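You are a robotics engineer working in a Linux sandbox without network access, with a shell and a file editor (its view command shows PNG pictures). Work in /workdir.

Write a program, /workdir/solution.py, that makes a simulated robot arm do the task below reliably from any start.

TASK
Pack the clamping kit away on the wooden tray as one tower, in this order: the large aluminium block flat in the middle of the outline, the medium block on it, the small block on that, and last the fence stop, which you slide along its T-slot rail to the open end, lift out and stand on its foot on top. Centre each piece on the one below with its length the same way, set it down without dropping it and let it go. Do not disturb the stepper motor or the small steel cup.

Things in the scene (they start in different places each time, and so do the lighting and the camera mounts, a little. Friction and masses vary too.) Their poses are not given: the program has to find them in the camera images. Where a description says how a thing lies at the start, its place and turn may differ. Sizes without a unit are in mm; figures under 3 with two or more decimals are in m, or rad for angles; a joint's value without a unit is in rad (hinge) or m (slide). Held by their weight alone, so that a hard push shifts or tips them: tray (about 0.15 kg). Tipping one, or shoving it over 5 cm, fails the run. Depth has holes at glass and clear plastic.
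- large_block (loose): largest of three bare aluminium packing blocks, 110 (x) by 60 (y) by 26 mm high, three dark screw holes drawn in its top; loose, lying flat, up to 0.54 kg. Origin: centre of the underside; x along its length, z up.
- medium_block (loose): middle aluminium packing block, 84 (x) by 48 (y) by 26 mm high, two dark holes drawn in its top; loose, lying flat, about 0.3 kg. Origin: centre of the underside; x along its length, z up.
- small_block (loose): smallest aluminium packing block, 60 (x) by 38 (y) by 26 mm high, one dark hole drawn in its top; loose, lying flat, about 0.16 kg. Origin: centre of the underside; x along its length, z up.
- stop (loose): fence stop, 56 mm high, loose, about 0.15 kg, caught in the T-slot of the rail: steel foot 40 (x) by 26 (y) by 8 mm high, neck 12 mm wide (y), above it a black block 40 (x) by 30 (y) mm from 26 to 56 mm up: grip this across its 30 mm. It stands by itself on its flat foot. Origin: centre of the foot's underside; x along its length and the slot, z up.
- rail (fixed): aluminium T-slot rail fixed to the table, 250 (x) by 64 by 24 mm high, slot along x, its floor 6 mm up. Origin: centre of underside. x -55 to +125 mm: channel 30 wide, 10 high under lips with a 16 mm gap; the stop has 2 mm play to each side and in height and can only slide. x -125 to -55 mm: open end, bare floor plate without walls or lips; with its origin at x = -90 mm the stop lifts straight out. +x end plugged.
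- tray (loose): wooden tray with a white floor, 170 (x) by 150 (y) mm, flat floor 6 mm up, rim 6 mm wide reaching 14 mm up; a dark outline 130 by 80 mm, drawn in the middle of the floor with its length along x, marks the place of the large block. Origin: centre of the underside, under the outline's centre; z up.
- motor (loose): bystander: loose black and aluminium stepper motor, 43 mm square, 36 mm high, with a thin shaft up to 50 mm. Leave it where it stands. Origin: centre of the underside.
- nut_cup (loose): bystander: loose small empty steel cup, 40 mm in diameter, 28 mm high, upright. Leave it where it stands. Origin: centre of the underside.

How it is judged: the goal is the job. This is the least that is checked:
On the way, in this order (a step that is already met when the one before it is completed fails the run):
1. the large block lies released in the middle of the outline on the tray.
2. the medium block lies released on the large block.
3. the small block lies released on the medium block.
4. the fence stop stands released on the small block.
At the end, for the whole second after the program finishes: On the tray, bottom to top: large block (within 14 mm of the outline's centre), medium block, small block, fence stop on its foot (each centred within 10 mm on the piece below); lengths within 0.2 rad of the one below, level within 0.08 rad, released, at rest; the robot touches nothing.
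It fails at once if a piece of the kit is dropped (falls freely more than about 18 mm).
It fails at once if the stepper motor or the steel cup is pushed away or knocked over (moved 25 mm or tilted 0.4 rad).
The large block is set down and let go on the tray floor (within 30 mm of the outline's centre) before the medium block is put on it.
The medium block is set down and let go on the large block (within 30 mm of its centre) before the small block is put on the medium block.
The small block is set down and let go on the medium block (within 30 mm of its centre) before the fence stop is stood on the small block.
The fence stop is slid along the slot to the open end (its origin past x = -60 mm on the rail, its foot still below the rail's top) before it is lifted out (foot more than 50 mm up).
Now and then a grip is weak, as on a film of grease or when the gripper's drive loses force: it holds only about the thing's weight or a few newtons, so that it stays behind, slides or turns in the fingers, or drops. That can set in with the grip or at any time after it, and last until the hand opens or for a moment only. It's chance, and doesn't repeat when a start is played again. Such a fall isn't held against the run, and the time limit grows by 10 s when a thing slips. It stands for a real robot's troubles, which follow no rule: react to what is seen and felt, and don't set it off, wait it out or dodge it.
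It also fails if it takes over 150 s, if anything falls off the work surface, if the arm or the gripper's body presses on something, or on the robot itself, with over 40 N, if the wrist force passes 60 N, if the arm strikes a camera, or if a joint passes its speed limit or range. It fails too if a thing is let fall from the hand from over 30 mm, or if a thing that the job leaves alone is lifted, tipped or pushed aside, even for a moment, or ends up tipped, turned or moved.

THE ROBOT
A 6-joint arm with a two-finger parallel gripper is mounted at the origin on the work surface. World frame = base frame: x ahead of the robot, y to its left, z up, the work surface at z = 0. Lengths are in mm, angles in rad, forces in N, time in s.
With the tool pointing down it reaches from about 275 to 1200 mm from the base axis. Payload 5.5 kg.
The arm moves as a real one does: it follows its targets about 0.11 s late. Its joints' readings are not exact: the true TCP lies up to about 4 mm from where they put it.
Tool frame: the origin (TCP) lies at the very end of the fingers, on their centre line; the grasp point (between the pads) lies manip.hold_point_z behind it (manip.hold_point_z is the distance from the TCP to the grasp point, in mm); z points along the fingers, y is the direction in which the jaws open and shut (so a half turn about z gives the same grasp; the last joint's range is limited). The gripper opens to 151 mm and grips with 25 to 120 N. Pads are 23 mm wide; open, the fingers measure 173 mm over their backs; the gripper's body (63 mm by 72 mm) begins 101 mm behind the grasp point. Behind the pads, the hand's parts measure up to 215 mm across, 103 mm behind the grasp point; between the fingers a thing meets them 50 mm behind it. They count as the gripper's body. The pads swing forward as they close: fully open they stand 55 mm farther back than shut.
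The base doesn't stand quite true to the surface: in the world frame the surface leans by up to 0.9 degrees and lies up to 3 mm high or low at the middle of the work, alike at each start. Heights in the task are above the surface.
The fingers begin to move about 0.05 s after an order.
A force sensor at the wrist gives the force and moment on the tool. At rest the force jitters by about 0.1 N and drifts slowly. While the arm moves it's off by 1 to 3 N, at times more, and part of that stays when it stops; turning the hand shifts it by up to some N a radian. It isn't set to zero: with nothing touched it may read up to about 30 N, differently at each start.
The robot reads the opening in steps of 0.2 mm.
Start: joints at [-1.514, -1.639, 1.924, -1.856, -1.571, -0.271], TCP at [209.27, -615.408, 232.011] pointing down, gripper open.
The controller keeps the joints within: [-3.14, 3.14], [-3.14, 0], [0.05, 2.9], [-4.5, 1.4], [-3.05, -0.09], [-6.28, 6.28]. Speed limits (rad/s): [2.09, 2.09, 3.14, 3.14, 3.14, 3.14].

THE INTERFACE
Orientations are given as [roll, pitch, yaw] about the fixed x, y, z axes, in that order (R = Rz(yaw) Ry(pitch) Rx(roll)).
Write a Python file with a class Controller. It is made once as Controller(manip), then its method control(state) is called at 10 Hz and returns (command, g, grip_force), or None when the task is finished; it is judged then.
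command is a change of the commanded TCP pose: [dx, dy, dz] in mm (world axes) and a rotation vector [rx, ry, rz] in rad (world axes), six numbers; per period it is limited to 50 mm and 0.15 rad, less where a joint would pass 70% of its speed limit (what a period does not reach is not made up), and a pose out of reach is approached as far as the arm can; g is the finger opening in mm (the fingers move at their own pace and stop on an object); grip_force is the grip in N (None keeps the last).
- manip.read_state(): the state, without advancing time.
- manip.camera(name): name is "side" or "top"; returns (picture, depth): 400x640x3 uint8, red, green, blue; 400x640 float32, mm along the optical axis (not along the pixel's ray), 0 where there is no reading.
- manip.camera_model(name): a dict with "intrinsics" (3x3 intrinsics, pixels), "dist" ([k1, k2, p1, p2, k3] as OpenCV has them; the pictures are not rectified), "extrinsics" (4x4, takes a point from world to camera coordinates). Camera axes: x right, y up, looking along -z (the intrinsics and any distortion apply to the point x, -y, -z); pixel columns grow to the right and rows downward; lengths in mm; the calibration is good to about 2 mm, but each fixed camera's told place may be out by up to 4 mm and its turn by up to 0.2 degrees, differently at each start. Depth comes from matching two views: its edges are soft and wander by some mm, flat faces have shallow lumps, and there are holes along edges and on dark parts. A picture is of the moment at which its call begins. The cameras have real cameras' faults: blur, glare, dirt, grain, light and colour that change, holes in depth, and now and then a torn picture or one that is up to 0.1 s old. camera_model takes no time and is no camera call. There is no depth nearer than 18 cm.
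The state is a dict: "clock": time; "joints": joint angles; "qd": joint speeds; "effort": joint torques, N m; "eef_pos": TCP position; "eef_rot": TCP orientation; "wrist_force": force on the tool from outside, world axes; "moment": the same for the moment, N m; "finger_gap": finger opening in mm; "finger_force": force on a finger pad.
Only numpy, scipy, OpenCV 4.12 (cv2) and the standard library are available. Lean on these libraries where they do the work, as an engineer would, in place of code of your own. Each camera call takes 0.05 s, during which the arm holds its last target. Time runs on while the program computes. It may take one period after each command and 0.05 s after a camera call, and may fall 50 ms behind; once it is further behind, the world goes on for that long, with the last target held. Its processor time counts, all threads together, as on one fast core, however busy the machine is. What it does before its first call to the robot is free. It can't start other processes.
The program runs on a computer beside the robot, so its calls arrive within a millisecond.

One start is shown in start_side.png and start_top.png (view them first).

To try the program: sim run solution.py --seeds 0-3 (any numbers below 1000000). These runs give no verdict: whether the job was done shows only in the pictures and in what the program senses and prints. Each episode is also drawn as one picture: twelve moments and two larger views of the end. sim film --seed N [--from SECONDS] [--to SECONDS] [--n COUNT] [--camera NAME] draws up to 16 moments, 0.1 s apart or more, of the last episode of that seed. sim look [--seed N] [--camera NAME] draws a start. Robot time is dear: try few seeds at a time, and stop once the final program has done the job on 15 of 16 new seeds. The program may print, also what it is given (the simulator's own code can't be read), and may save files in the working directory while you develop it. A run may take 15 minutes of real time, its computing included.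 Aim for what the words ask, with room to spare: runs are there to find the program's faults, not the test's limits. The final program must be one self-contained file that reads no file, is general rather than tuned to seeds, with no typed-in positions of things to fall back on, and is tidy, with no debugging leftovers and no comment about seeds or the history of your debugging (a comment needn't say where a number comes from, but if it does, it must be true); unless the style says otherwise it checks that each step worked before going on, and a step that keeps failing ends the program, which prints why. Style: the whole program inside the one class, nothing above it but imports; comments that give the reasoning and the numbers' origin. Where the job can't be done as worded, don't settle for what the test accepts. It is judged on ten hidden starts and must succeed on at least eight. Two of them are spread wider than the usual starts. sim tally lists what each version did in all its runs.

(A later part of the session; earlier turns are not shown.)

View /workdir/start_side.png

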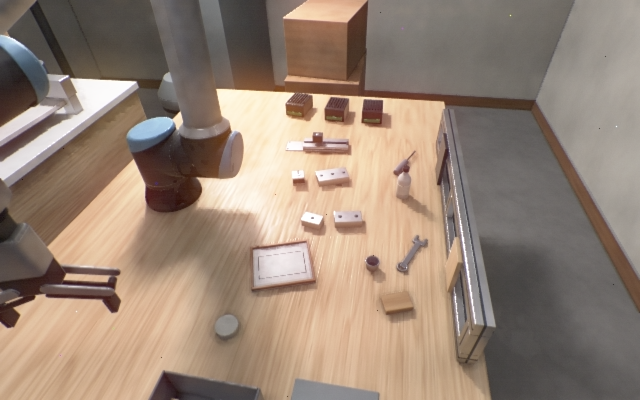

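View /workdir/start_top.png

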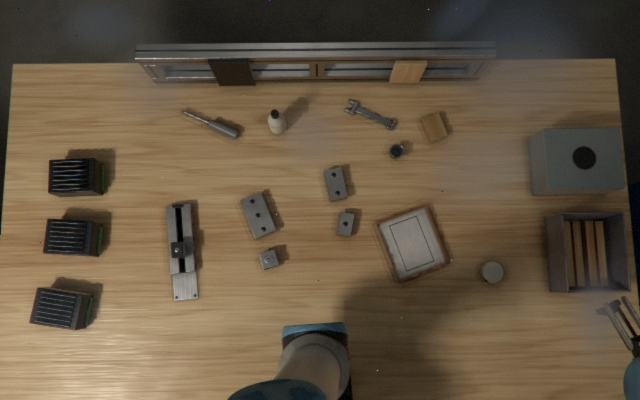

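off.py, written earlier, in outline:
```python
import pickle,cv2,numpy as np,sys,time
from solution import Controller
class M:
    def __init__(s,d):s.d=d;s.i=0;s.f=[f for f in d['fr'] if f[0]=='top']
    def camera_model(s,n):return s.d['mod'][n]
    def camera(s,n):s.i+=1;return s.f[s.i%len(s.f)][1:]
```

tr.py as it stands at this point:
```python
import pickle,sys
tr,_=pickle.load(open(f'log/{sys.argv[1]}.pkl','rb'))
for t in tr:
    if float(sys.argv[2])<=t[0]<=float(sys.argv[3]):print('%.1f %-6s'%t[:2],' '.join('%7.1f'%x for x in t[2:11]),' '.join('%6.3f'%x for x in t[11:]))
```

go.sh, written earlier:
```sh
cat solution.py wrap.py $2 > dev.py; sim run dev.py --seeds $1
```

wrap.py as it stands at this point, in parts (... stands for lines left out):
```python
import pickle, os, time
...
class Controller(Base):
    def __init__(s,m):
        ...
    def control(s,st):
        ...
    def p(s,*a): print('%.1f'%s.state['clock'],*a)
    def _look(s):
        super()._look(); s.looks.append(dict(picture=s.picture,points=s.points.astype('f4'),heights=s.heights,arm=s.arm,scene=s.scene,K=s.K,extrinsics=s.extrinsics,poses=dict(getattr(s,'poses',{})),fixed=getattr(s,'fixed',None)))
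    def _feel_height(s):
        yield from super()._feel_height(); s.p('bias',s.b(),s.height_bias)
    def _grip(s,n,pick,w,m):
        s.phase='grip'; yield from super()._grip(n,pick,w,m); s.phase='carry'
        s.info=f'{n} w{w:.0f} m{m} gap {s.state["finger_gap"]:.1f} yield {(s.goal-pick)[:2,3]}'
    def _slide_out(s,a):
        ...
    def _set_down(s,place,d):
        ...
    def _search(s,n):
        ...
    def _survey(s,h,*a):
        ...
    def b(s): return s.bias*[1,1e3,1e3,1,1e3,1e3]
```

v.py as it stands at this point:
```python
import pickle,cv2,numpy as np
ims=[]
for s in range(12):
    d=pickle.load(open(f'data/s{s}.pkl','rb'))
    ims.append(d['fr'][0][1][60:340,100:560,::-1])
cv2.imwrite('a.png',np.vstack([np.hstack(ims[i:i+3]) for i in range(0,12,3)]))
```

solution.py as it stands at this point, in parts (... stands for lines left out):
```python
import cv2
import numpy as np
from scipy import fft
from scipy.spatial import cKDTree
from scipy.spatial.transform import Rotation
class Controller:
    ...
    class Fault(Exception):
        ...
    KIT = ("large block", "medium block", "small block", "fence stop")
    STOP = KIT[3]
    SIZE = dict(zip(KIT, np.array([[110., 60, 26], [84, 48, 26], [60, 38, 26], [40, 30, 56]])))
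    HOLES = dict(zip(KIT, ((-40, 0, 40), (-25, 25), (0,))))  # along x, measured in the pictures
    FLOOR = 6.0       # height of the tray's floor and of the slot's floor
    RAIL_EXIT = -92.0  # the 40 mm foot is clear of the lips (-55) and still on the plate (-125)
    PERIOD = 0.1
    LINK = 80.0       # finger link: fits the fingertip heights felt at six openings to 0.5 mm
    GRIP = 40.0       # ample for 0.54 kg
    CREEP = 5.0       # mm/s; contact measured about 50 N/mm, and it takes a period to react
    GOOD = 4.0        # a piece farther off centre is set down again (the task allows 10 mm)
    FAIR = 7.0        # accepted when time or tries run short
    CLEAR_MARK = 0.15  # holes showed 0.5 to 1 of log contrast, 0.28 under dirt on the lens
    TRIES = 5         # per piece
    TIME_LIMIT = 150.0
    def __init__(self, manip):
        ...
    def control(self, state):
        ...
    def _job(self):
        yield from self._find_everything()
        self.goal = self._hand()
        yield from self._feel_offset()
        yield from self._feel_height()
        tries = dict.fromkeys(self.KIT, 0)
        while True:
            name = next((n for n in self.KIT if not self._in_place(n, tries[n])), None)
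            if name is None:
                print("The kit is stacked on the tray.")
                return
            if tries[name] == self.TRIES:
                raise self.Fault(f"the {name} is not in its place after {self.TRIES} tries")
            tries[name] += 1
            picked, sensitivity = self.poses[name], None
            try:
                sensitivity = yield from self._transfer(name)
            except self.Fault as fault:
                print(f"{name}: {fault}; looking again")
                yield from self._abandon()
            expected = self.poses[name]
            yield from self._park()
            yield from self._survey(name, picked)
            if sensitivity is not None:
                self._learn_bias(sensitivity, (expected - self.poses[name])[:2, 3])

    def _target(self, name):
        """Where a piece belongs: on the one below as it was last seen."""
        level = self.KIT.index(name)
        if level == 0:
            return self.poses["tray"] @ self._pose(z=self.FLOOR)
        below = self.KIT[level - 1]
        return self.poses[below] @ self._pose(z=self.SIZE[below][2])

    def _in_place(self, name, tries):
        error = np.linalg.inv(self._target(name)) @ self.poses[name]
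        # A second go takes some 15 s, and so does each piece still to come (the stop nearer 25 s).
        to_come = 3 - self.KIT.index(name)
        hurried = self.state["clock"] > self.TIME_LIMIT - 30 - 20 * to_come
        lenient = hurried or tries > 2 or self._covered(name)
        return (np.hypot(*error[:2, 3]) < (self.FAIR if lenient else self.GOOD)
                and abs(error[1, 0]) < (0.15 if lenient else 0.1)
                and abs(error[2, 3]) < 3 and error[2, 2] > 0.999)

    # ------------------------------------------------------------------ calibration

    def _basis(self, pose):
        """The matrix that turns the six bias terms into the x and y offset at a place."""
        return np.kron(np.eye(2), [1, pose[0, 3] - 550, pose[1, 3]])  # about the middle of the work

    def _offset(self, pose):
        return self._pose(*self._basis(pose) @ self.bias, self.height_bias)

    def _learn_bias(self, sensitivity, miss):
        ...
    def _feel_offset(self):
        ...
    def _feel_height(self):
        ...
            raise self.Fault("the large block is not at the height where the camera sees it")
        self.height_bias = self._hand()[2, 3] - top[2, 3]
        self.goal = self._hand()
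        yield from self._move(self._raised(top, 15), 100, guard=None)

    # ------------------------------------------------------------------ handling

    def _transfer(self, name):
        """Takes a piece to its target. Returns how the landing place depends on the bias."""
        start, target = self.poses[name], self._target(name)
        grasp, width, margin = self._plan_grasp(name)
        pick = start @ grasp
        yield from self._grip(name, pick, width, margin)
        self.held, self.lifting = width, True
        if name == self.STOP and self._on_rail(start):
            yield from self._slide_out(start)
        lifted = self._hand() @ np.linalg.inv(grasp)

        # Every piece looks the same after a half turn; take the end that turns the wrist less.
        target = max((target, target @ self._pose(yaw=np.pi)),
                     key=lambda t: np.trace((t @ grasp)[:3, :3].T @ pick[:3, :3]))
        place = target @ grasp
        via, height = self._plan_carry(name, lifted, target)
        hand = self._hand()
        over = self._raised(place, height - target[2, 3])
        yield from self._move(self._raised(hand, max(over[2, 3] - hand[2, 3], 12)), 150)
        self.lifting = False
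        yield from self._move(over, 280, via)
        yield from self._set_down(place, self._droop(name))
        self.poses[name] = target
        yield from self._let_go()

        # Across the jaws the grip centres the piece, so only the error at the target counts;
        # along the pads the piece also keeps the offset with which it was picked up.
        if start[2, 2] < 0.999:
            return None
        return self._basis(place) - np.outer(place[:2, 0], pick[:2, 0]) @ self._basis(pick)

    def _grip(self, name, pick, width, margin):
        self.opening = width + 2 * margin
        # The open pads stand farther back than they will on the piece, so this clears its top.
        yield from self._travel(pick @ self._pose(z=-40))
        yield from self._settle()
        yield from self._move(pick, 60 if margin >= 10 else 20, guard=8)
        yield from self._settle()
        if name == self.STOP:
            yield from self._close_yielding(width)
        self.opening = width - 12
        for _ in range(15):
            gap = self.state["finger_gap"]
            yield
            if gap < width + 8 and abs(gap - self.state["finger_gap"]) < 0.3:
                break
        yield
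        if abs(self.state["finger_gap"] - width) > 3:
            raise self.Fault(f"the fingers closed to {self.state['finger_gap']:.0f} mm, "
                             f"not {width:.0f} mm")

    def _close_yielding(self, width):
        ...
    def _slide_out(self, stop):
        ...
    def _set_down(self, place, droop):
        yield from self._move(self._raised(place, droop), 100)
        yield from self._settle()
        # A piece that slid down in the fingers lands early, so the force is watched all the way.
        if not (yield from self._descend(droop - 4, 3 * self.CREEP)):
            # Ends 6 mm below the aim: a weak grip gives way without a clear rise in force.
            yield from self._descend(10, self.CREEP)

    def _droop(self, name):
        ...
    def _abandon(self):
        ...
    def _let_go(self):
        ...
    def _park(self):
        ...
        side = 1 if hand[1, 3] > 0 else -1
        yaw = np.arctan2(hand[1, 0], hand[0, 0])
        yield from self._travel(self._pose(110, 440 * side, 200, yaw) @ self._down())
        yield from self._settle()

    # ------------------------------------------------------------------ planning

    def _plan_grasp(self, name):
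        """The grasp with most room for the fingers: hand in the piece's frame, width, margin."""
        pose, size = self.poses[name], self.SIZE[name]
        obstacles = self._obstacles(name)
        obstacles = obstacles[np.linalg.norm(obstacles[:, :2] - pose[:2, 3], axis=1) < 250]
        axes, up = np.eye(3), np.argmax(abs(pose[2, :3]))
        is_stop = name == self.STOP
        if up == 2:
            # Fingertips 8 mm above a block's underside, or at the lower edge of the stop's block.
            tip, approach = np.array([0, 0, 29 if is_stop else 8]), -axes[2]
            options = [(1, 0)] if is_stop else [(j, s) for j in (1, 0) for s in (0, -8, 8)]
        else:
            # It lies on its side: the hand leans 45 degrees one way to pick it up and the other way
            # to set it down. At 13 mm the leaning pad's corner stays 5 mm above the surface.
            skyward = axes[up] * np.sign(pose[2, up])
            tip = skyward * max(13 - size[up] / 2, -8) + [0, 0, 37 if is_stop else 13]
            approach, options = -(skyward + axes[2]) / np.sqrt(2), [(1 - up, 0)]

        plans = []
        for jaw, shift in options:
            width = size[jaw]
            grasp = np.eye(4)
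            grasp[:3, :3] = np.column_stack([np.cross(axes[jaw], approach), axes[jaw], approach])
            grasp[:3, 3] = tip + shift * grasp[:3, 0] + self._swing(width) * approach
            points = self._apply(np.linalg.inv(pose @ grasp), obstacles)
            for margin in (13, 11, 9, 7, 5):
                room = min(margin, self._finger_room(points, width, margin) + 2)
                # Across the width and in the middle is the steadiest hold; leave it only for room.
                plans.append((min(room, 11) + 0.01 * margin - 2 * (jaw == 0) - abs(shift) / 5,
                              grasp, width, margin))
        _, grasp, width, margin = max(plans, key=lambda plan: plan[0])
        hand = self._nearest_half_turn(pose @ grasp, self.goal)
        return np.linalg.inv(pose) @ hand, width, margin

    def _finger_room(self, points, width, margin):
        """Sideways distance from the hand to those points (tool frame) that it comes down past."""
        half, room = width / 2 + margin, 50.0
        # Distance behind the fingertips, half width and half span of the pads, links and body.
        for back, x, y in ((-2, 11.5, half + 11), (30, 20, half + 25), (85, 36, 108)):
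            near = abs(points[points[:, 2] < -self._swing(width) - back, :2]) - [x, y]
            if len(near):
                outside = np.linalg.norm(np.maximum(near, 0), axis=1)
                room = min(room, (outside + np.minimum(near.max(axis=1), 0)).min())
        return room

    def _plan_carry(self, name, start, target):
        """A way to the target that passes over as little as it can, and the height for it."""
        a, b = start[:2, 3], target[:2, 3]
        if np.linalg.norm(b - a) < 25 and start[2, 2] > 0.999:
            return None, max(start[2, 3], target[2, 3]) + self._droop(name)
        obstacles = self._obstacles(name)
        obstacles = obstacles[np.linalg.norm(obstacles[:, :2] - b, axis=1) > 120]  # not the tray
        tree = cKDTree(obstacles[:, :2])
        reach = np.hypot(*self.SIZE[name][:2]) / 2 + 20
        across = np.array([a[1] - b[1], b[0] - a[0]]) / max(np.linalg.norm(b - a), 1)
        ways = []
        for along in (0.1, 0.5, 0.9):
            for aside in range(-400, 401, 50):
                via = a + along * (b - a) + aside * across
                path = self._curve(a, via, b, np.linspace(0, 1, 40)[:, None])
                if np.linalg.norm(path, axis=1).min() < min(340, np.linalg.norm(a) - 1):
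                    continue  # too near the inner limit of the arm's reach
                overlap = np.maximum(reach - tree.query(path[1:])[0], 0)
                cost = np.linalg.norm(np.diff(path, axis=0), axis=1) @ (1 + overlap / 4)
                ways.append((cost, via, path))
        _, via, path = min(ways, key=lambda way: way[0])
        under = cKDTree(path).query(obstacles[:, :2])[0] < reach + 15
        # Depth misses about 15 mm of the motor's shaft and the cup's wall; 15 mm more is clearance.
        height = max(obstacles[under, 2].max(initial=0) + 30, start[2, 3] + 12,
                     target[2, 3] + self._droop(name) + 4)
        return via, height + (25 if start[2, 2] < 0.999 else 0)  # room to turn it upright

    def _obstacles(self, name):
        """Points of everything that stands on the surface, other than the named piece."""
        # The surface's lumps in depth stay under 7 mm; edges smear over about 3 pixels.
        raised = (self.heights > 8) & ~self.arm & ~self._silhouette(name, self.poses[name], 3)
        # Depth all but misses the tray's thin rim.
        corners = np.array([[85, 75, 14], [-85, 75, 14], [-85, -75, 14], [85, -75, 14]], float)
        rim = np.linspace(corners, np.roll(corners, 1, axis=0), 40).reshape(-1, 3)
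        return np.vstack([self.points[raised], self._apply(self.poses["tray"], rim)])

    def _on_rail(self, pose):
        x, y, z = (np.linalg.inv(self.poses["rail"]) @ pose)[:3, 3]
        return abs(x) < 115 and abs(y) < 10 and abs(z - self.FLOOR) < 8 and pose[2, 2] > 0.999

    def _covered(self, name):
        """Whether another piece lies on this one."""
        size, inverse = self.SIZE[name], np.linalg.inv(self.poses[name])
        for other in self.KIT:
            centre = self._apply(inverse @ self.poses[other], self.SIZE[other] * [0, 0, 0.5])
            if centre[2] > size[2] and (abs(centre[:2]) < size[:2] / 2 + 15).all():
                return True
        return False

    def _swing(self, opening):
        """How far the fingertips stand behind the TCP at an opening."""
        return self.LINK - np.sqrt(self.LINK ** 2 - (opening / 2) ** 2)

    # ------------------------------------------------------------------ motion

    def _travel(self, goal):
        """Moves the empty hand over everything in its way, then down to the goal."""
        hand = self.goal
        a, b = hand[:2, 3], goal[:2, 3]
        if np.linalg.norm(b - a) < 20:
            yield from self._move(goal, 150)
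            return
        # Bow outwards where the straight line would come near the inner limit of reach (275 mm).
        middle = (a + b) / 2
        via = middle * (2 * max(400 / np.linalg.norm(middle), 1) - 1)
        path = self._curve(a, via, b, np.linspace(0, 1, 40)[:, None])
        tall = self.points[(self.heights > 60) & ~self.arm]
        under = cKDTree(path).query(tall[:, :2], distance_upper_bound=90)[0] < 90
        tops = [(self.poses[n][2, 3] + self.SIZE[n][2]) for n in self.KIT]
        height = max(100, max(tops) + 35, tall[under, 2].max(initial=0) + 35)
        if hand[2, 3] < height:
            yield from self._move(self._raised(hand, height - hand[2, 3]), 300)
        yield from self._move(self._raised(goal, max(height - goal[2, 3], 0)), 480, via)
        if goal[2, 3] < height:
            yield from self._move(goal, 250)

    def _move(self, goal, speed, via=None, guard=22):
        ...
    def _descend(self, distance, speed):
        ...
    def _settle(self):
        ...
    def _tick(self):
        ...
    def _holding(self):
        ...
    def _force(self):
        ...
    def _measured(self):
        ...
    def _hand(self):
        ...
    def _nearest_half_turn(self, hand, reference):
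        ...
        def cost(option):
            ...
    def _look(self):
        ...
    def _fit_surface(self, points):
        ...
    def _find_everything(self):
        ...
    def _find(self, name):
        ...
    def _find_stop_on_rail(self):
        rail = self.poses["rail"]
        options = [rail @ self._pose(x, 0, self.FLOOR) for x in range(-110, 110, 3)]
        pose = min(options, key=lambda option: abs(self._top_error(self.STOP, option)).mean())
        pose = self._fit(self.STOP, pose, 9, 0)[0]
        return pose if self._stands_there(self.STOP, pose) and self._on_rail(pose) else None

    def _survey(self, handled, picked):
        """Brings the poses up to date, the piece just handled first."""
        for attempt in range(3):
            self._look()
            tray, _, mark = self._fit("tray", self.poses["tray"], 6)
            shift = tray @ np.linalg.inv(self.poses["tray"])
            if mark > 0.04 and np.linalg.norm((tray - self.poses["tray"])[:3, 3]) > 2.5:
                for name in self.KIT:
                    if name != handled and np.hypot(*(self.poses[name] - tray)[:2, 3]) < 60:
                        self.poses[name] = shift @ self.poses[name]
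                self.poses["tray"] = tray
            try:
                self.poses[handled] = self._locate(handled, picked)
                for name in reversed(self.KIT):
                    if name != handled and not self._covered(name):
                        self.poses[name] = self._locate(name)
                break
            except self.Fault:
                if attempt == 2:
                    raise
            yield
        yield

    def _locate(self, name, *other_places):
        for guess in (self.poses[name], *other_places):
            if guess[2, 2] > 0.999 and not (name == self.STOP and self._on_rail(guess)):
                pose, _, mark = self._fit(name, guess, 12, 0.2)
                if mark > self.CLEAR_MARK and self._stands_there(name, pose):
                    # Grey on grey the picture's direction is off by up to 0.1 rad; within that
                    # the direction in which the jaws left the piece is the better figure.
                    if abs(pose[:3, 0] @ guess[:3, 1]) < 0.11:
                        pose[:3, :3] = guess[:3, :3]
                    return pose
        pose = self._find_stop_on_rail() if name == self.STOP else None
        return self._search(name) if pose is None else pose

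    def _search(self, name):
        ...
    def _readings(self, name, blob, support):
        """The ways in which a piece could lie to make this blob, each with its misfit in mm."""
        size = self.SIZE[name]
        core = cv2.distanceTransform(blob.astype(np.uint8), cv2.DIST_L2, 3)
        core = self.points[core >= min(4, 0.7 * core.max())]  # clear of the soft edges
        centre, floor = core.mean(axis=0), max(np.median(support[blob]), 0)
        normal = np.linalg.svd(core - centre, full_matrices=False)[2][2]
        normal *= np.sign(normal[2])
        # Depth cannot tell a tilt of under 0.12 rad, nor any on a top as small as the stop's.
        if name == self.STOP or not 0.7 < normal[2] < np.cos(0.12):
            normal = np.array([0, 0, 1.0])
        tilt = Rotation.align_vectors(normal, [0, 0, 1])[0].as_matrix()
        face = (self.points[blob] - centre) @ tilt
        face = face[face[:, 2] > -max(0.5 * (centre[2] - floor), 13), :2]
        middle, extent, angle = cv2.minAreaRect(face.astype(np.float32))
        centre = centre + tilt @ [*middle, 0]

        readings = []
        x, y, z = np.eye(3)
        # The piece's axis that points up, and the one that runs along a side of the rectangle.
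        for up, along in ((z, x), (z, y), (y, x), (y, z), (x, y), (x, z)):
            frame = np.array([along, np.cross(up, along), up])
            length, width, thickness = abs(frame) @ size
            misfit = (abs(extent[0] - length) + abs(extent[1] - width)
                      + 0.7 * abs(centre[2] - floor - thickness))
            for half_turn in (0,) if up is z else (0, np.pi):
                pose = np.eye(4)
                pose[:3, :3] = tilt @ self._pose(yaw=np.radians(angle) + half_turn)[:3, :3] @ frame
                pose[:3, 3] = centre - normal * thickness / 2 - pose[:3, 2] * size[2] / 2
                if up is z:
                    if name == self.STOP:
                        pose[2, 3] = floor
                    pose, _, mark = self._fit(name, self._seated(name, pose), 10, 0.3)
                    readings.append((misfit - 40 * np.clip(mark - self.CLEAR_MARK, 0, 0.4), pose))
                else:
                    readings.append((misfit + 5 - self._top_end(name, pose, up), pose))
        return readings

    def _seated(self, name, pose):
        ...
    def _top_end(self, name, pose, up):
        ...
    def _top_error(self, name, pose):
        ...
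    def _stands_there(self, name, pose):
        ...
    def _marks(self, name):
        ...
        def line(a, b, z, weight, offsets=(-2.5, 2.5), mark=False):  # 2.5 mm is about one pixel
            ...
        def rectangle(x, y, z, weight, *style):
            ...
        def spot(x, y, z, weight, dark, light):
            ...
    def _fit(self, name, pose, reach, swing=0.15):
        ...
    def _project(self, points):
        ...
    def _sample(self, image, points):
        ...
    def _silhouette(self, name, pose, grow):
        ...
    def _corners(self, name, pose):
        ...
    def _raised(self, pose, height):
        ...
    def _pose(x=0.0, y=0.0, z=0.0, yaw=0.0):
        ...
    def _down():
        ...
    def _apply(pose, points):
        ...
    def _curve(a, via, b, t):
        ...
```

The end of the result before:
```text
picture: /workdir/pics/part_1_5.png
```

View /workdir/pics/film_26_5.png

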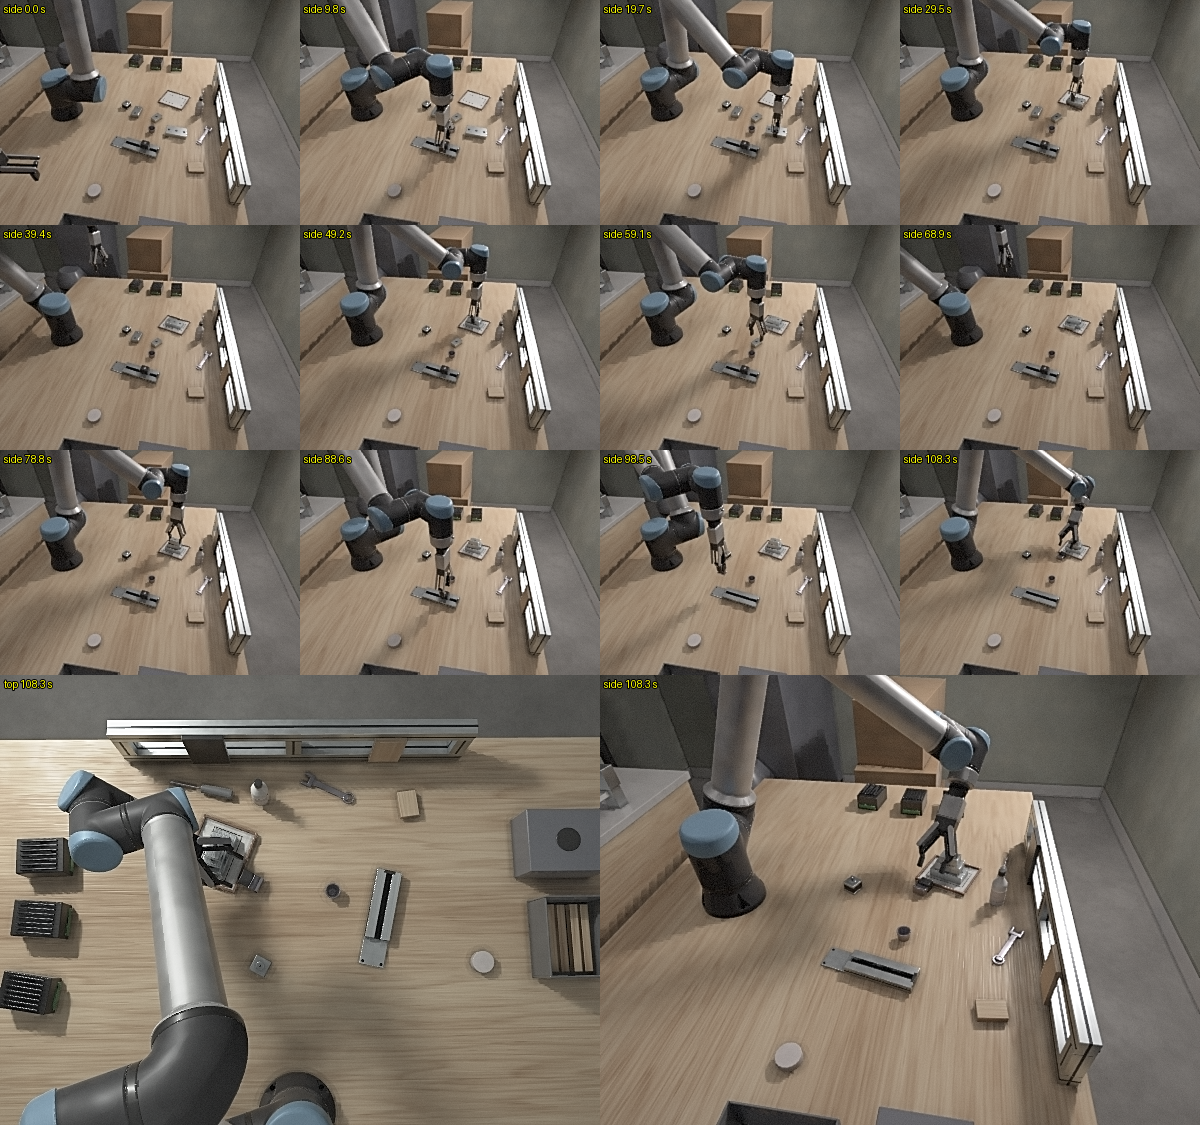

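```bash
cd /workdir; python3 - <<'E'
s=open('solution.py').read()
def rep(a,b,n=1):
    global s
    assert s.count(a)>=1,a
    s=s.replace(a,b)
def between(a,b,new):
    global s
    i=s.index(a);j=s.index(b,i);s=s[:i]+new+s[j:]
between("            tries[name] += 1\n","    def _target",'''            tries[name] += 1
            yield from self._attempt(*self._next_move(name))

    def _next_move(self, name):
        """The move that brings a piece nearer to its place: which piece, its grasp, where to."""
        level = self.KIT.index(name)
        blocker = self._lying_on(name) or (level and self._lying_on(self.KIT[level - 1]))
        if blocker and blocker != name:
            return blocker, self._plan_grasp(blocker, False), self._free_spot(blocker)
        grasp = self._plan_grasp(name, self._toppled(name))
        if self._toppled(name):
            if grasp["room"] < 6 or self._wrist_radius(self.poses[name] @ grasp["hand"]) < 350:
                return name, self._plan_grasp(name, False), self._free_spot(name)

        # Every piece looks the same after a half turn: take the end that suits the wrist.
        def ease(target):
            place, pick = target @ grasp["hand"], self.poses[name] @ grasp["hand"]
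            return place[:3, 1] @ pick[:3, 1] + min(self._wrist_radius(place) - 400, 0) / 10
        target = self._target(name)
        return name, grasp, max((target, target @ self._pose(yaw=np.pi)), key=ease)

    def _attempt(self, name, grasp, target):
        """Moves a piece, then looks at what came of it."""
        start = self.poses[name]
        try:
            yield from self._transfer(name, grasp, target)
        except self.Fault as fault:
            print(f"{name}: {fault}; looking again")
            yield from self._abandon()
        arrived = self.poses[name] is target
        yield from self._park()
        yield from self._survey(name)
        if arrived and start[2, 2] > 0.999:
            # Across the jaws the grip centres the piece, so only the error at the target counts;
            # along the pads the piece also keeps the offset with which it was picked up.
            pick, place = start @ grasp["hand"], target @ grasp["hand"]
            carried = np.outer(place[:2, 0], pick[:2, 0]) @ self._basis(pick)
            self._learn_bias(self._basis(place) - carried, (target - self.poses[name])[:2, 3])

''')
rep("or self._covered(name)\n","or self._lying_on(name)\n")
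rep("not self._covered(name):","not self._lying_on(name):")
between("    def _transfer(self","        if name == self.STOP:\n            yield from self._close_y",'''    def _transfer(self, name, grasp, target):
        start, place = self.poses[name], target @ grasp["hand"]
        yield from self._grip(name, grasp)
        self.held, self.lifting = grasp["width"], True
        if name == self.STOP and self._on_rail(start):
            yield from self._slide_out(start)
        via, height = self._plan_carry(name, self.goal @ np.linalg.inv(grasp["hand"]), target)
        over = self._raised(place, height)
        yield from self._move(self._raised(self.goal, max(over[2, 3] - self.goal[2, 3], 12)), 150)
        self.lifting = False
        yield from self._cross(over, 280, via)
        yield from self._set_down(place, self._droop(name))
        self.poses[name] = target
        yield from self._let_go()

    def _grip(self, name, grasp):
        pick, width = self.poses[name] @ grasp["hand"], grasp["width"]
        self.opening = width + 2 * grasp["margin"]
        # 40 mm back along the fingers, their tips are still above the piece.
        yield from self._travel(pick @ self._pose(z=-40), 250 if grasp["room"] > 3 else 40)
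        yield from self._settle()
        yield from self._move(pick, 60 if grasp["room"] > 8 else 20, guard=8)
        yield from self._settle()
''')
rep("        if name == self.STOP:\n            yield from self._close_y","        if name == self.STOP and self._on_rail(self.poses[name]):\n            yield from self._close_y")
rep('''            # Ends 6 mm below the aim: a weak grip gives way without a clear rise in force.
            yield from self._descend(10, self.CREEP)''','''            # Ends 6 to 9 mm below the aim: a weak grip gives way without a clear rise in force.
            yield from self._descend(4 + droop / 3, self.CREEP)''')
between("    def _plan_grasp","    def _finger_room",'''    def _plan_grasp(self, name, leaning):
        """The grasp with most room: the hand in the piece's frame, width, margin per side, room."""
        pose, size = self.poses[name], self.SIZE[name]
        obstacles = self._obstacles(name)
        obstacles = obstacles[np.linalg.norm(obstacles[:, :2] - pose[:2, 3], axis=1) < 400]
        axes, up = np.eye(3), np.argmax(abs(pose[2, :3]))
        skyward, is_stop = axes[up] * np.sign(pose[2, up]), name == self.STOP
        if up == 2:
            # Fingertips 8 mm above a block's underside, or near the lower edge of the stop's block.
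            tip, approach = np.array([0, 0, 29 if is_stop else 8]), -skyward
            options = [(1, 0)] if is_stop else [(j, s) for j in (1, 0) for s in (0, -8, 8)]
        else:
            # To stand up a piece that is on its side, the hand leans 45 degrees one way to pick it
            # up and the other way to set it down. At 13 mm a leaning pad's corner is 5 mm clear.
            tip = skyward * max(13 - size[up] / 2, -8) + [0, 0, 37 if is_stop else 13]
            approach = -(skyward + axes[2]) / np.sqrt(2) if leaning else -skyward
            options = [(1 - up, 0)]
            obstacles = np.vstack([obstacles * [1, 1, share] for share in (1, 0.75, 0.5)])

        plans = []
        for jaw, shift in options:
            width = size[jaw]
            hand = np.eye(4)
            hand[:3, :3] = np.column_stack([np.cross(axes[jaw], approach), axes[jaw], approach])
            hand[:3, 3] = tip + shift * hand[:3, 0] + self._swing(width) * approach
            hand = self._nearest_half_turn(pose @ hand, self.goal)
            points = self._apply(np.linalg.inv(hand), obstacles)
            for margin in (13, 11, 9, 7):
                # Depth's soft edges make the neighbours look at least 2 mm nearer than they are.
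                room = min(margin, self._finger_room(points, width, margin) + 2)
                # Across the width and in the middle is the steadiest hold; leave it only for room.
                plans.append((min(room, 9) + 0.01 * margin - 2 * (jaw == 0) - abs(shift) / 5,
                              dict(hand=np.linalg.inv(pose) @ hand, width=width, margin=margin,
                                   room=room)))
        return max(plans, key=lambda plan: plan[0])[1]

''')
rep("        # Distance behind the fingertips, half width and half span of the pads, links and body.\n        for back, x, y in ((-2, 11.5, half + 11), (30, 20, half + 25), (85, 36, 108)):",
"        # Distance behind the fingertips, half width and half span of the pads, links and body,\n        # and a generous guess at the arm's wrist.\n        for back, x, y in ((-2, 11.5, half + 11), (30, 20, half + 25), (68, 36, 108), (250, 80, 120)):")
rep('''        """A way to the target that passes over as little as it can, and the height for it."""
        a, b = start[:2, 3], target[:2, 3]
        if np.linalg.norm(b - a) < 25 and start[2, 2] > 0.999:
            return None, max(start[2, 3], target[2, 3]) + self._droop(name)
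''','''        """A way that passes over as little as it can, and how far above the target to carry."""
        a, b = start[:2, 3], target[:2, 3]
        origin, rest = (self._corners(name, pose)[:, 2].min() for pose in (start, target))
        if np.linalg.norm(b - a) < 25 and not self._toppled(name):
            return None, max(origin - rest, 0) + self._droop(name)
''')
rep('''        obstacles = obstacles[np.linalg.norm(obstacles[:, :2] - b, axis=1) > 120]  # not the tray
        tree = cKDTree(obstacles[:, :2])
''','''        avoided = np.linalg.norm(obstacles[:, :2] - b, axis=1) > 115  # not the tray it is bound for
        tree = cKDTree(obstacles[avoided, :2])
''')
between("        under = cKDTree(path).query(obstacles","    def _obstacles",'''        under = cKDTree(path).query(obstacles[:, :2])[0] < reach + 15
        # Depth misses about 15 mm of the motor's shaft and the cup's wall; 15 mm more is clearance.
        height = max(obstacles[under, 2].max(initial=0) + 30, origin + 12,
                     rest + self._droop(name) + 4)
        return via, height - rest + 25 * self._toppled(name)  # room to turn it upright

    def _free_spot(self, name):
        """A pose for a piece, lying as it does, with open surface on the side of its top."""
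        pose = self.poses[name]
        tree = cKDTree(self._obstacles(name)[:, :2])
        spots = []
        for azimuth in np.arange(-0.9, 0.91, 0.1):
            for radius in range(400, 701, 50):
                for yaw in np.arange(8) * np.pi / 4:
                    spot = self._pose(yaw=yaw) @ pose
                    spot[:3, 3] = (radius * np.cos(azimuth), radius * np.sin(azimuth),
                                   pose[2, 3] - self._corners(name, pose)[:, 2].min())
                    # A hand that leans to stand the piece up reaches 300 mm out from its top.
                    lean = spot[:2, 3] + np.outer([0, 60, 120, 300], spot[:2, 2])
                    if np.linalg.norm(lean[-1]) > 400:
                        spots.append((min(tree.query(lean[:3])[0].min(), 110)
                                      - np.hypot(*(spot - pose)[:2, 3]) / 20
                                      - 3 * abs(np.angle(np.exp(1j * yaw))), spot))
        return max(spots, key=lambda item: item[0])[1]

    def _wrist_radius(self, hand):
        """How far from the base axis the wrist is, taking it 420 mm behind the TCP."""
        return np.linalg.norm(hand[:2, 3] - 420 * hand[:2, 2])

''')
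between("    def _covered","    def _swing",'''    def _toppled(self, name):
        return self.poses[name][2, 2] < 0.7

    def _lying_on(self, name):
        """The highest piece that lies over this one, or None."""
        corners = self._corners(name, self.poses[name])
        outline = cv2.convexHull(corners[:, :2].astype(np.float32))
        highest, level = None, corners[:, 2].max() + 5
        for other in self.KIT:
            x, y, z = self._corners(other, self.poses[other]).mean(axis=0)
            if z > level and cv2.pointPolygonTest(outline, (x, y), True) > -12:
                highest, level = other, z
        return highest

''')
rep("    def _travel(self, goal):","    def _travel(self, goal, final_speed=250):")
rep("        if np.linalg.norm(b - a) < 20:\n            yield from self._move(goal, 150)","        if np.linalg.norm(b - a) < 20 and max(hand[2, 2], goal[2, 2]) < -0.99:\n            yield from self._move(goal, final_speed)")
rep("        tops = [(self.poses[n][2, 3] + self.SIZE[n][2]) for n in self.KIT]","        tops = [self._corners(name, self.poses[name])[:, 2].max() for name in self.KIT]")
rep("yield from self._move(self._raised(goal, max(height - goal[2, 3], 0)), 480, via)","yield from self._cross(self._raised(goal, max(height - goal[2, 3], 0)), 480, via)")
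rep("            yield from self._move(goal, 250)\n",'''            yield from self._move(goal, final_speed)

    def _cross(self, goal, speed, via):
        """Crosses the surface with the hand upright; a leaning one could fold the wrist inwards."""
        def upright(pose):
            level = pose.copy()
            tilt = Rotation.align_vectors([0, 0, -1], pose[:3, 2])[0].as_matrix()
            level[:3, :3] = tilt @ pose[:3, :3]
            return level if pose[2, 2] > -0.9 else pose

        if upright(self.goal) is not self.goal:
            yield from self._move(upright(self.goal), speed)
        yield from self._move(upright(goal), speed, via)
        if upright(goal) is not goal:
            yield from self._move(goal, speed)
''')
rep("_survey(self, handled, picked)","_survey(self, handled)")
rep("self._locate(handled, picked)","self._locate(handled)")
between("    def _locate","        pose = self._find_stop_on_rail() if",'''    def _locate(self, name):
        guess = self.poses[name]
        if guess[2, 2] > 0.999 and not (name == self.STOP and self._on_rail(guess)):
            pose, _, mark = self._fit(name, guess, 12, 0.2)
            if mark > self.CLEAR_MARK and self._stands_there(name, pose):
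                # Grey on grey the picture's direction is off by up to 0.1 rad; within that, the
                # direction in which the jaws left the piece is the better figure.
                if abs(pose[:3, 0] @ guess[:3, 1]) < 0.11:
                    pose[:3, :3] = guess[:3, :3]
                return pose
''')
rep('''                else:
                    readings.append((misfit + 5''','''                else:
                    # Depth rounds off narrow tops; the piece cannot be sunk into its support.
                    pose[2, 3] += max(floor + thickness - centre[2], 0)
                    readings.append((misfit + 5''')
open('solution.py','w').write(s)
w=open('wrap.py').read()
w=w.replace("def _grip(s,n,pick,w,m):\n","def _grip(s,n,g):\n        w,m,pick=g['width'],g['margin'],s.poses[n]@g['hand']\n").replace("_grip(n,pick,w,m)","_grip(n,g)").replace("m{m} gap","m{m} r{g[\"room\"]:.0f} gap")
w=w.replace("s.fixed',None)))","XX").replace("'fixed',None)))","'fixed',None)))\n        if s.SAVE: pickle.dump((s.tr,s.looks),open(f'log/{s.id}.pkl','wb'))").replace("Base):\n","Base):\n    SAVE=False\n")
open('wrap.py','w').write(w)
E
cat > e2.py <<'E'
class Controller(Controller):
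    SAVE=True
    DROP={'fence stop':.6}
    def _transfer(s,n,*a):
        s.cur=n;s.a=s.poses[n][:2,3].copy()
        if s._toppled(n): s.p('toppled ->',a[1][:3,3],a[1][2,2].round(1),a[0]['room'],s.id)
        return (yield from super()._transfer(n,*a))
    def control(s,st):
        r=super().control(st)
        if r and s.held and not s.lifting and s.cur in s.DROP:
            b=s.poses['tray'][:2,3]
            if np.linalg.norm(s.goal[:2,3]-b)<(1-s.DROP[s.cur])*np.linalg.norm(s.a-b):
                s.ph['d']=2;del s.DROP[s.cur];s.p('DROP',s.cur,s.goal[:3,3])
        if r and s.ph.get('d',0)>0:
            s.ph['d']-=1; r=(r[0],st['finger_gap']+5,r[2])
        return r
E
python3 - <<'E'
from off import *
for s in (0,5):
    c=Controller(M(pickle.load(open(f'data/s{s}.pkl','rb'))));c._look();P=c.points
    for nm,m in(('frame',(P[...,0]>860)&(abs(P[...,1])<400)),('bottle',(P[...,0]>720)&(P[...,0]<860)&(abs(P[...,1])<400)),('right',(P[...,0]>400)&(P[...,1]<-550)),('left',(P[...,0]>300)&(P[...,1]>550))):
        q=P[m&(P[...,2]>40)];print(nm,np.percentile(q,[1,99.5],axis=0).round().tolist())
E
sh go.sh 5-7 e2.py
```

```text
frame [[901.0, -390.0, 40.0], [1000.0, 396.0, 164.0]]
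bottle [[822.0, 95.0, 42.0], [858.0, 136.0, 113.0]]
right [[406.0, -798.0, 41.0], [757.0, -581.0, 105.0]]
left [[301.0, 584.0, 41.0], [694.0, 721.0, 66.0]]
frame [[894.0, -392.0, 40.0], [991.0, 397.0, 161.0]]
bottle [[783.0, 67.0, 41.0], [841.0, 113.0, 113.0]]
right [[406.0, -792.0, 41.0], [750.0, -574.0, 104.0]]
left [[302.0, 578.0, 41.0], [687.0, 716.0, 66.0]]
seed 5: ran (121.86 s, 2.21 s of it while the program computed)
  peaks (forces smoothed over 0.04 s; joint_speed as a share of its limit): {'wrist_N': 10.63, 'joint_speed': 0.65}
  printed:
    18.2 bias [ 0.1 -0.  -0.  -3.5  0.   0.4] -2.115344331100598
    25.6 large block w60 m13 r13 gap 58.6 yield [0. 0.] contact dz 0.2 F 4.5 peak 9.5
    29.7    seen large block [-0.4  0.9  0. ] yaw 0.000 bias [ 0.1 -0.  -0.  -3.5  0.   0.4]
    41.0 medium block w48 m13 r13 gap 46.4 yield [0. 0.] contact dz 0.2 F 4.1 peak 9.5
    46.2    seen medium block [ 1.1 -0.1  0. ] yaw 0.000 bias [ 0.2  0.2 -0.  -3.   0.3  1.5]
    57.5 small block w38 m13 r13 gap 36.1 yield [0. 0.] contact dz 0.3 F 3.2 peak 7.8
    62.5    seen small block [ 1.1 -0.1  0. ] yaw 0.000 bias [ 0.6  0.5  0.7 -3.  -0.5  1.2]
    75.6 slide maxF [1.  0.6 5.3] moved [-150.8   -0.    29. ]
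    78.0 DROP fence stop [562.7  65.5 142.6]
    78.1 LOW finger force 0.0 carry
    fence stop: it slipped out of the fingers; looking again
    82.1 SEARCH fence stop [576.1  78.5  15.4] [0.0, 1.0, 0.0]
    82.5    seen fence stop [ -25.9 -136.5  -68.6] yaw -0.050 bias [ 0.9  1.1  1.2 -3.4 -0.1  1. ]
    82.5 toppled -> [497.5  49.9  15. ] 0.0 13 18956_3433
    94.4 fence stop w40 m13 r13 gap 38.2 yield [0. 0.] contact dz 0.7 F 1.3 peak 5.1
    99.2 SEARCH fence stop [499.6  45.5  15. ] [0.0, 1.0, 0.0]
    99.8    seen fence stop [ -85.3 -195.   -69. ] yaw 0.995 bias [ 0.9  1.1  1.2 -3.4 -0.1  1. ]
    99.8 toppled -> [649.5 196.5  84. ] 1.0 13 18956_3433
    114.8 fence stop w40 m13 r13 gap 38.5 yield [0. 0.] contact dz 3.9 F 3.2 peak 4.9
    120.6    seen fence stop [-0.8 -0.8  0. ] yaw 0.000 bias [ 0.9  1.1  1.2 -3.4 -0.1  1. ]
    The kit is stacked on the tray.
    log 18956_3433
seed 6: ran (114.91 s, 1.86 s of it while the program computed)
  peaks (forces smoothed over 0.04 s; joint_speed as a share of its limit): {'wrist_N': 15.17, 'joint_speed': 0.7}
  printed:
    18.0 bias [ 2.9  0.1  0.3 -2.3 -0.1 -0.2] -0.34487260464473124
    27.4 large block w60 m13 r13 gap 58.6 yield [0. 0.] contact dz -1.2 F 7.8 peak 10.7
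    31.2    seen large block [-2.7  1.1  0. ] yaw -0.000 bias [ 2.9  0.1  0.3 -2.3 -0.1 -0.2]
    41.7 medium block w48 m13 r13 gap 46.4 yield [0. 0.] contact dz 3.4 F 6.0 peak 7.5
    46.6    seen medium block [-1.  -0.1  0. ] yaw -0.000 bias [ 2.1 -0.3  4.  -2.   0.4 -2.5]
    52.5 LOW finger force 8.929139971733093 carry
    small block: the grip lost its force; looking again
    59.0    seen small block [  51.2 -287.7  -58. ] yaw -0.732 bias [ 1.7  0.1  4.5 -2.   0.3 -2.3]
    70.2 small block w38 m13 r13 gap 36.1 yield [0. 0.] contact dz -0.5 F 4.4 peak 8.0
    74.9    seen small block [ 0.1 -0.5  0. ] yaw -0.000 bias [ 1.7  0.1  4.5 -2.   0.3 -2.3]
    87.0 slide maxF [2.7 2.6 5.5] moved [-93.3  -0.   29. ]
    90.0 DROP fence stop [ 419.6 -168.6  143.9]
    90.1 LOW finger force 0.0 carry
    fence stop: it slipped out of the fingers; looking again
    93.7 SEARCH fence stop [ 408.  -200.1   15. ] [0.0, 1.0, 0.0]
    94.2    seen fence stop [175.8 -87.  -69. ] yaw 0.112 bias [ 1.7  0.1  4.4 -2.1  0.4 -2.1]
    94.2 toppled -> [ 570.5 -310.    84. ] 1.0 13 18956_3434
    108.2 fence stop w40 m13 r13 gap 38.2 yield [0. 0.] contact dz 6.9 F 4.5 peak 15.2
    113.6    seen fence stop [-1.6  0.3  0. ] yaw 0.000 bias [ 1.7  0.1  4.4 -2.1  0.4 -2.1]
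    The kit is stacked on the tray.
    log 18956_3434
seed 7: ran (117.5 s, 1.8 s of it while the program computed)
  peaks (forces smoothed over 0.04 s; joint_speed as a share of its limit): {'wrist_N': 16.25, 'joint_speed': 0.63}
  printed:
    17.3 bias [-2.6  0.1  0.4 -0.6  0.   0.1] 3.3613727538054015
    25.2 large block w60 m13 r13 gap 58.6 yield [0. 0.] contact dz 1.1 F 7.1 peak 7.0
    29.0    seen large block [-2.9  2.8  0. ] yaw 0.000 bias [-2.6  0.1  0.4 -0.6  0.   0.1]
    38.1 large block w60 m9 r9 gap 58.6 yield [0. 0.] contact dz 0.4 F 5.9 peak 9.6
    41.8    seen large block [-0.5  0.1  0. ] yaw 0.000 bias [-1.2  0.6  3.7 -1.8 -0.6 -1.9]
    51.3 medium block w48 m13 r13 gap 46.4 yield [0. 0.] contact dz 0.8 F 4.5 peak 6.5
    55.0    seen medium block [-1.6 -0.1  0. ] yaw 0.000 bias [-1.2  0.6  3.7 -1.9 -0.6 -2. ]
    61.6 LOW finger force 13.23122352361679 carry
    64.2 small block w38 m13 r13 gap 36.1 yield [0. 0.] contact dz 3.8 F 2.7 peak 7.8
    67.6    seen small block [ 1.5 -0.4  0. ] yaw 0.000 bias [-0.8  0.6  4.9 -1.4 -0.  -2.1]
    79.1 slide maxF [1.5 1.2 6.2] moved [-115.5   -0.    29. ]
    82.0 DROP fence stop [548.5  84.3 144.5]
    82.1 LOW finger force 0.0 carry
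    fence stop: it slipped out of the fingers; looking again
    85.0 SEARCH fence stop [559.2 113.9  15. ] [0.0, 1.0, 0.0]
    85.5    seen fence stop [ -63.8 -216.   -69. ] yaw 0.286 bias [-0.9 -1.1  5.6 -1.5 -0.4 -2.1]
    85.5 toppled -> [566. 339.  84.] 1.0 13 18957_3436
    91.2 LOW finger force 22.639912962913513 carry
    99.2 fence stop w40 m13 r13 gap 39.2 yield [0. 0.] contact dz 1.4 F 4.9 peak 11.1
    103.8    seen fence stop [-1.6  7.7  0. ] yaw 0.000 bias [-0.9 -1.1  5.6 -1.5 -0.4 -2.1]
    112.1 fence stop w30 m13 r13 gap 28.4 yield [0. 0.] contact dz 0.3 F 2.3 peak 7.4
    116.2    seen fence stop [0.1 0.5 0. ] yaw 0.000 bias [-0.9 -1.1  5.6 -1.5 -0.4 -2.1]
    The kit is stacked on the tray.
    log 18957_3436
seed 5 drawn, picture: /workdir/pics/film_29_5.png
seed 6 drawn, picture: /workdir/pics/film_29_6.png
seed 7 drawn, picture: /workdir/pics/film_29_7.png
3 run
```

View /workdir/pics/film_29_7.png

```bash
cd /workdir; python3 tr.py 18956_3433 41 57.5 | awk 'NR%4==0' | cut -c1-70; python3 tr.py 18956_3434 52 56 | cut -c1-85
```

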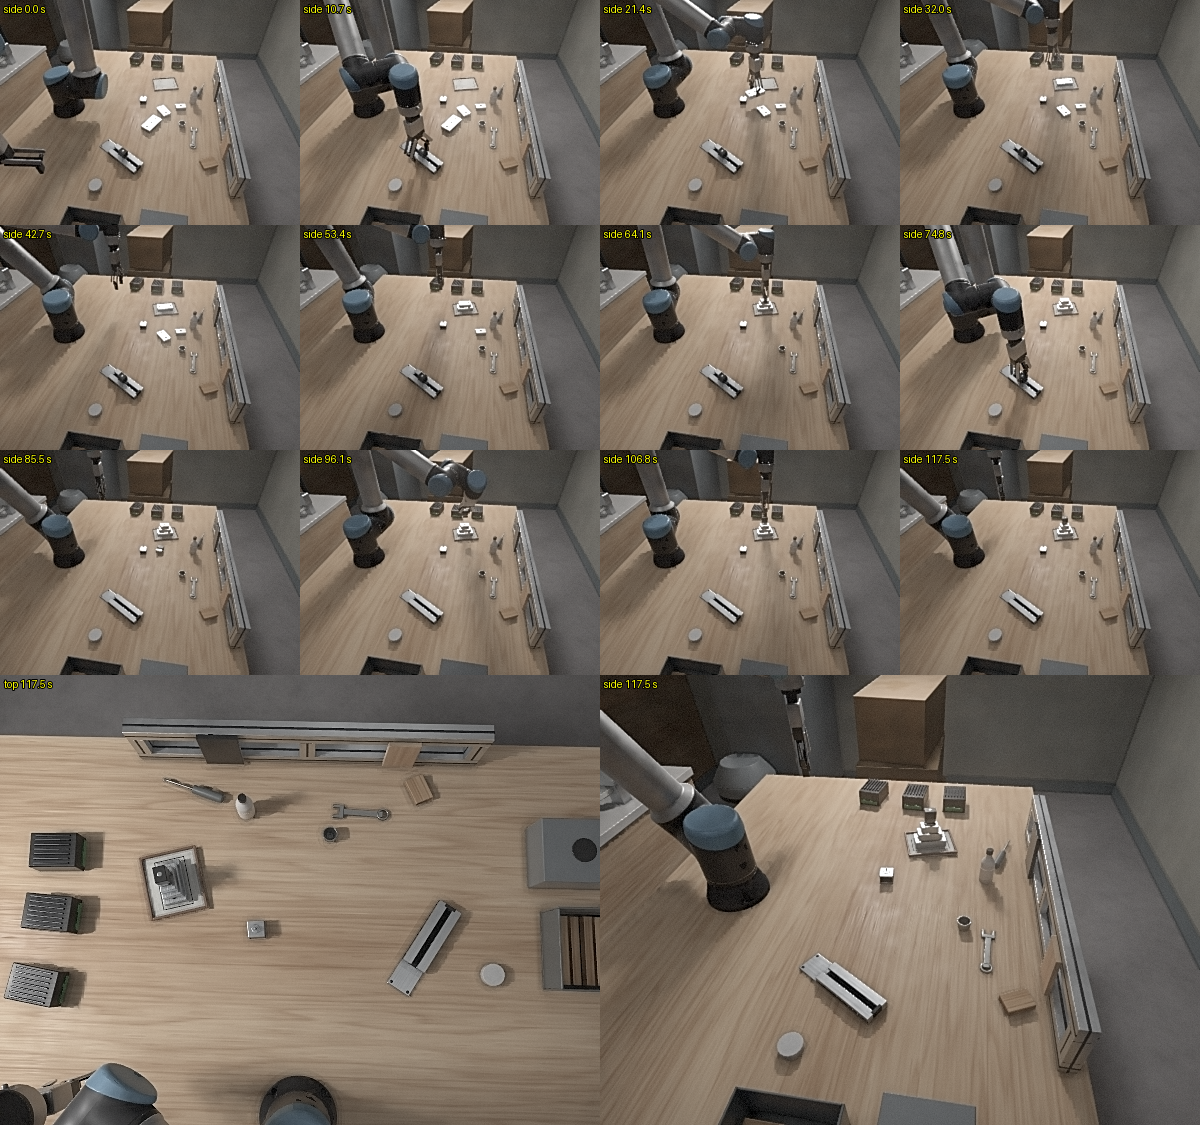

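```text
41.3 after    651.8   192.9    37.9     2.5    -7.0    -0.3    55.0   
41.7 after    651.5   192.9    43.2     2.4    -6.7    -2.1    62.4   
42.1 after    652.1   193.1    82.6     1.9    -7.1    -1.0    62.4   
42.5 after    652.2   193.3   151.0     2.0    -5.9    -1.6    62.4   
42.9 after    653.0   193.6   258.2     3.2    -7.0     1.3    62.4   
43.3 after    635.3   201.5   281.7     4.4    -7.4    -1.3    62.4   
43.7 after    526.8   251.1   282.3     4.0    -7.2    -1.4    62.4   
44.1 after    364.1   325.3   282.5     2.4    -7.4     0.2    62.4   
44.5 after    207.7   395.6   282.7     1.6    -6.6    -1.1    62.4   
44.9 after    118.0   435.3   282.8     0.8    -6.0    -0.8    62.4   
45.3 after    111.0   438.5   233.1     2.8    -7.1    -1.0    62.4   
45.7 after    110.7   438.1   202.4     2.8    -6.9    -1.0    62.4   
46.5 grip     110.7   438.1   225.9     2.0    -6.4    -0.9    64.1   
46.9 grip     120.9   428.6   251.9     2.2    -5.9    -1.2    64.1   
47.3 grip     186.2   365.5   252.0     1.8    -6.7    -1.8    64.1   
47.7 grip     290.9   263.9   251.9     2.7    -7.8    -2.3    64.1   
48.1 grip     406.4   150.9   252.1     1.8    -7.3    -1.2    64.1   
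48.5 grip     504.7    54.2   252.0     0.5    -8.4    -0.5    64.1   
48.9 grip     557.4     2.2   251.8     0.7    -8.8    -1.5    64.1   
49.3 grip     561.7    -1.9   224.8     0.2    -7.2     0.1    64.1   
49.7 grip     561.3    -2.2   140.1     0.1    -6.9    -0.7    64.1   
50.1 grip     560.6    -2.3    63.1     0.2    -7.1    -2.1    64.1   
50.5 grip     560.7    -2.4    48.0     0.9    -7.1    -0.5    64.1   
50.9 grip     560.8    -2.5    36.4     0.5    -7.1    -0.8    64.1   
51.3 grip     560.6    -2.5    15.9     0.3    -6.8    -1.0    64.1   
51.7 grip     560.5    -2.5     8.1     0.6    -7.2    -0.8    64.1   
52.1 grip     561.0    -2.7     8.5     0.7    -7.3     3.7    36.1   
52.5 carry    560.3    -2.4    17.4     0.5    -7.9    -3.4    36.1   
52.9 carry    560.8    -2.3    65.2     0.2    -7.5    -3.3    36.1   
53.3 carry    561.3    -2.0    97.6     0.7    -7.9    -2.4    36.1   
53.7 carry    583.1    18.9    98.2    -0.2    -8.2    -2.9    36.1   
54.1 carry    623.6    74.9    97.8    -0.3    -7.1    -2.4    36.1   
54.5 carry    647.2   145.4    97.4     1.3    -6.3    -2.4    36.1   
54.9 down     651.4   189.9    97.3    -0.2    -5.7    -2.5    36.1   
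55.3 down     651.2   193.4    83.9     0.4    -6.0    -3.7    36.1   
55.7 down     651.3   193.4    80.1     0.0    -5.8    -2.8    36.1   
56.1 down     651.4   193.4    74.2     0.2    -6.1    -2.6    36.1   
56.5 down     651.3   193.4    69.1     0.1    -6.0    -2.6    36.1   
56.9 down     651.3   193.3    67.1     0.4    -5.9    -2.8    36.1   
57.3 down     651.7   193.3    65.5    -0.9    -6.0     5.0    36.1   
52.0 grip     559.2   -20.5     8.7    -2.9     6.1     0.7    64.1     0.0    26.0  
52.1 grip     559.2   -20.5     8.7    -2.9     6.2     0.5    57.6     0.0    26.0  
52.2 grip     559.2   -20.5     8.7    -2.8     6.1     0.8    41.6     0.0    26.0  
52.3 grip     559.7   -20.7     9.1    -3.4     6.4     6.4    36.3    41.7    26.0  
52.4 grip     559.7   -20.6     9.1    -2.8     5.6     4.6    36.3    41.3    26.0  
52.5 carry    559.4   -20.5     8.9    -2.8     5.7    -0.2    37.8     8.9    26.0  
52.6 carry    559.2   -20.5     9.1    -2.5     6.3     0.0    37.8     4.7    26.0  
52.7 carry    559.0   -20.4    11.7    -2.6     6.4    -0.6    37.8     4.4    26.0  
52.8 carry    559.3   -20.4    16.4    -3.5     5.7     1.7    37.8     3.9    26.0  
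52.9 carry    559.4   -20.5    16.8    -2.7     6.3     1.4    37.8     3.9    26.0  
53.0 carry    559.4   -20.4    15.8    -2.1     6.4     1.1    37.8     4.0    26.0  
53.1 carry    559.4   -20.5    14.6    -2.0     6.8     0.8    37.8     4.6    26.0  
53.2 carry    559.3   -20.5    13.3    -2.3     6.5     1.0    37.8     4.8    26.0  
53.3 carry    559.3   -20.5    12.0    -2.1     6.0     1.5    37.8     5.0    26.0  
53.4 carry    559.3   -20.5    10.8    -2.3     6.6     1.5    37.8     5.1    39.8  
53.5 carry    559.2   -20.5     9.7    -3.0     6.0     1.1    39.7     0.0    41.8  
53.6 carry    559.2   -20.5     9.5    -2.7     6.3     1.3    41.6     0.0    46.8  
53.7 carry    559.2   -20.5     9.4    -2.8     5.8     1.1    46.4     0.0    53.8  
53.8 carry    559.2   -20.5     9.4    -2.9     6.1     1.0    52.6     0.0    53.8  
53.9 carry    559.2   -20.5     9.4    -2.8     6.0     1.3    53.8     0.0    53.8  
54.0 carry    559.1   -20.5    10.2    -2.9     6.1    -0.1    53.8     0.0    53.8  
54.1 carry    559.0   -20.3    14.8    -2.7     6.1    -0.8    53.8     0.0    53.8  
54.2 carry    559.1   -20.3    24.8    -2.9     6.1     0.0    53.8     0.0    53.8  
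54.3 carry    559.3   -20.3    37.2    -2.9     6.1     0.0    53.8     0.0    53.8  
54.4 carry    559.6   -20.3    47.8    -2.2     5.7     1.2    53.8     0.0    53.8  
54.5 carry    559.5   -20.2    53.9    -2.7     5.8     0.7    53.8     0.0    53.8  
54.6 carry    559.2   -20.1    59.7    -3.1     5.7    -0.8    53.8     0.0    53.8  
54.7 carry    559.1   -19.9    71.2    -3.5     5.8    -0.8    53.8     0.0    53.8  
54.8 carry    559.3   -19.8    89.0    -2.6     5.4    -0.6    53.8     0.0    53.8  
54.9 carry    559.6   -19.7   111.7    -2.5     5.7    -0.7    53.8     0.0    53.8  
55.0 carry    559.8   -19.6   137.6    -3.4     5.8     0.4    53.8     0.0    53.8  
55.1 carry    560.0   -19.4   165.3    -2.7     5.6     0.8    53.8     0.0    53.8  
55.2 carry    560.1   -19.2   193.1    -2.9     5.7     0.1    53.8     0.0    53.8  
55.3 carry    560.2   -19.1   219.4    -3.8     6.1     2.2    53.8     0.0    53.8  
55.4 carry    560.3   -18.9   242.8    -2.9     5.4     1.4    53.8     0.0    53.8  
55.5 carry    560.3   -18.7   261.5    -3.7     6.7     1.5    53.8     0.0    53.8  
55.6 carry    560.3   -18.6   274.1    -2.9     6.0     1.6    53.8     0.0    53.8  
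55.7 carry    559.7   -19.1   279.7    -2.1     7.2     1.4    53.8     0.0    53.8  
55.8 carry    555.8   -22.4   280.7    -1.2     7.6     1.2    53.8     0.0    53.8  
55.9 carry    547.0   -30.8   280.9    -1.9     8.0     0.9    53.8     0.0    53.8
```

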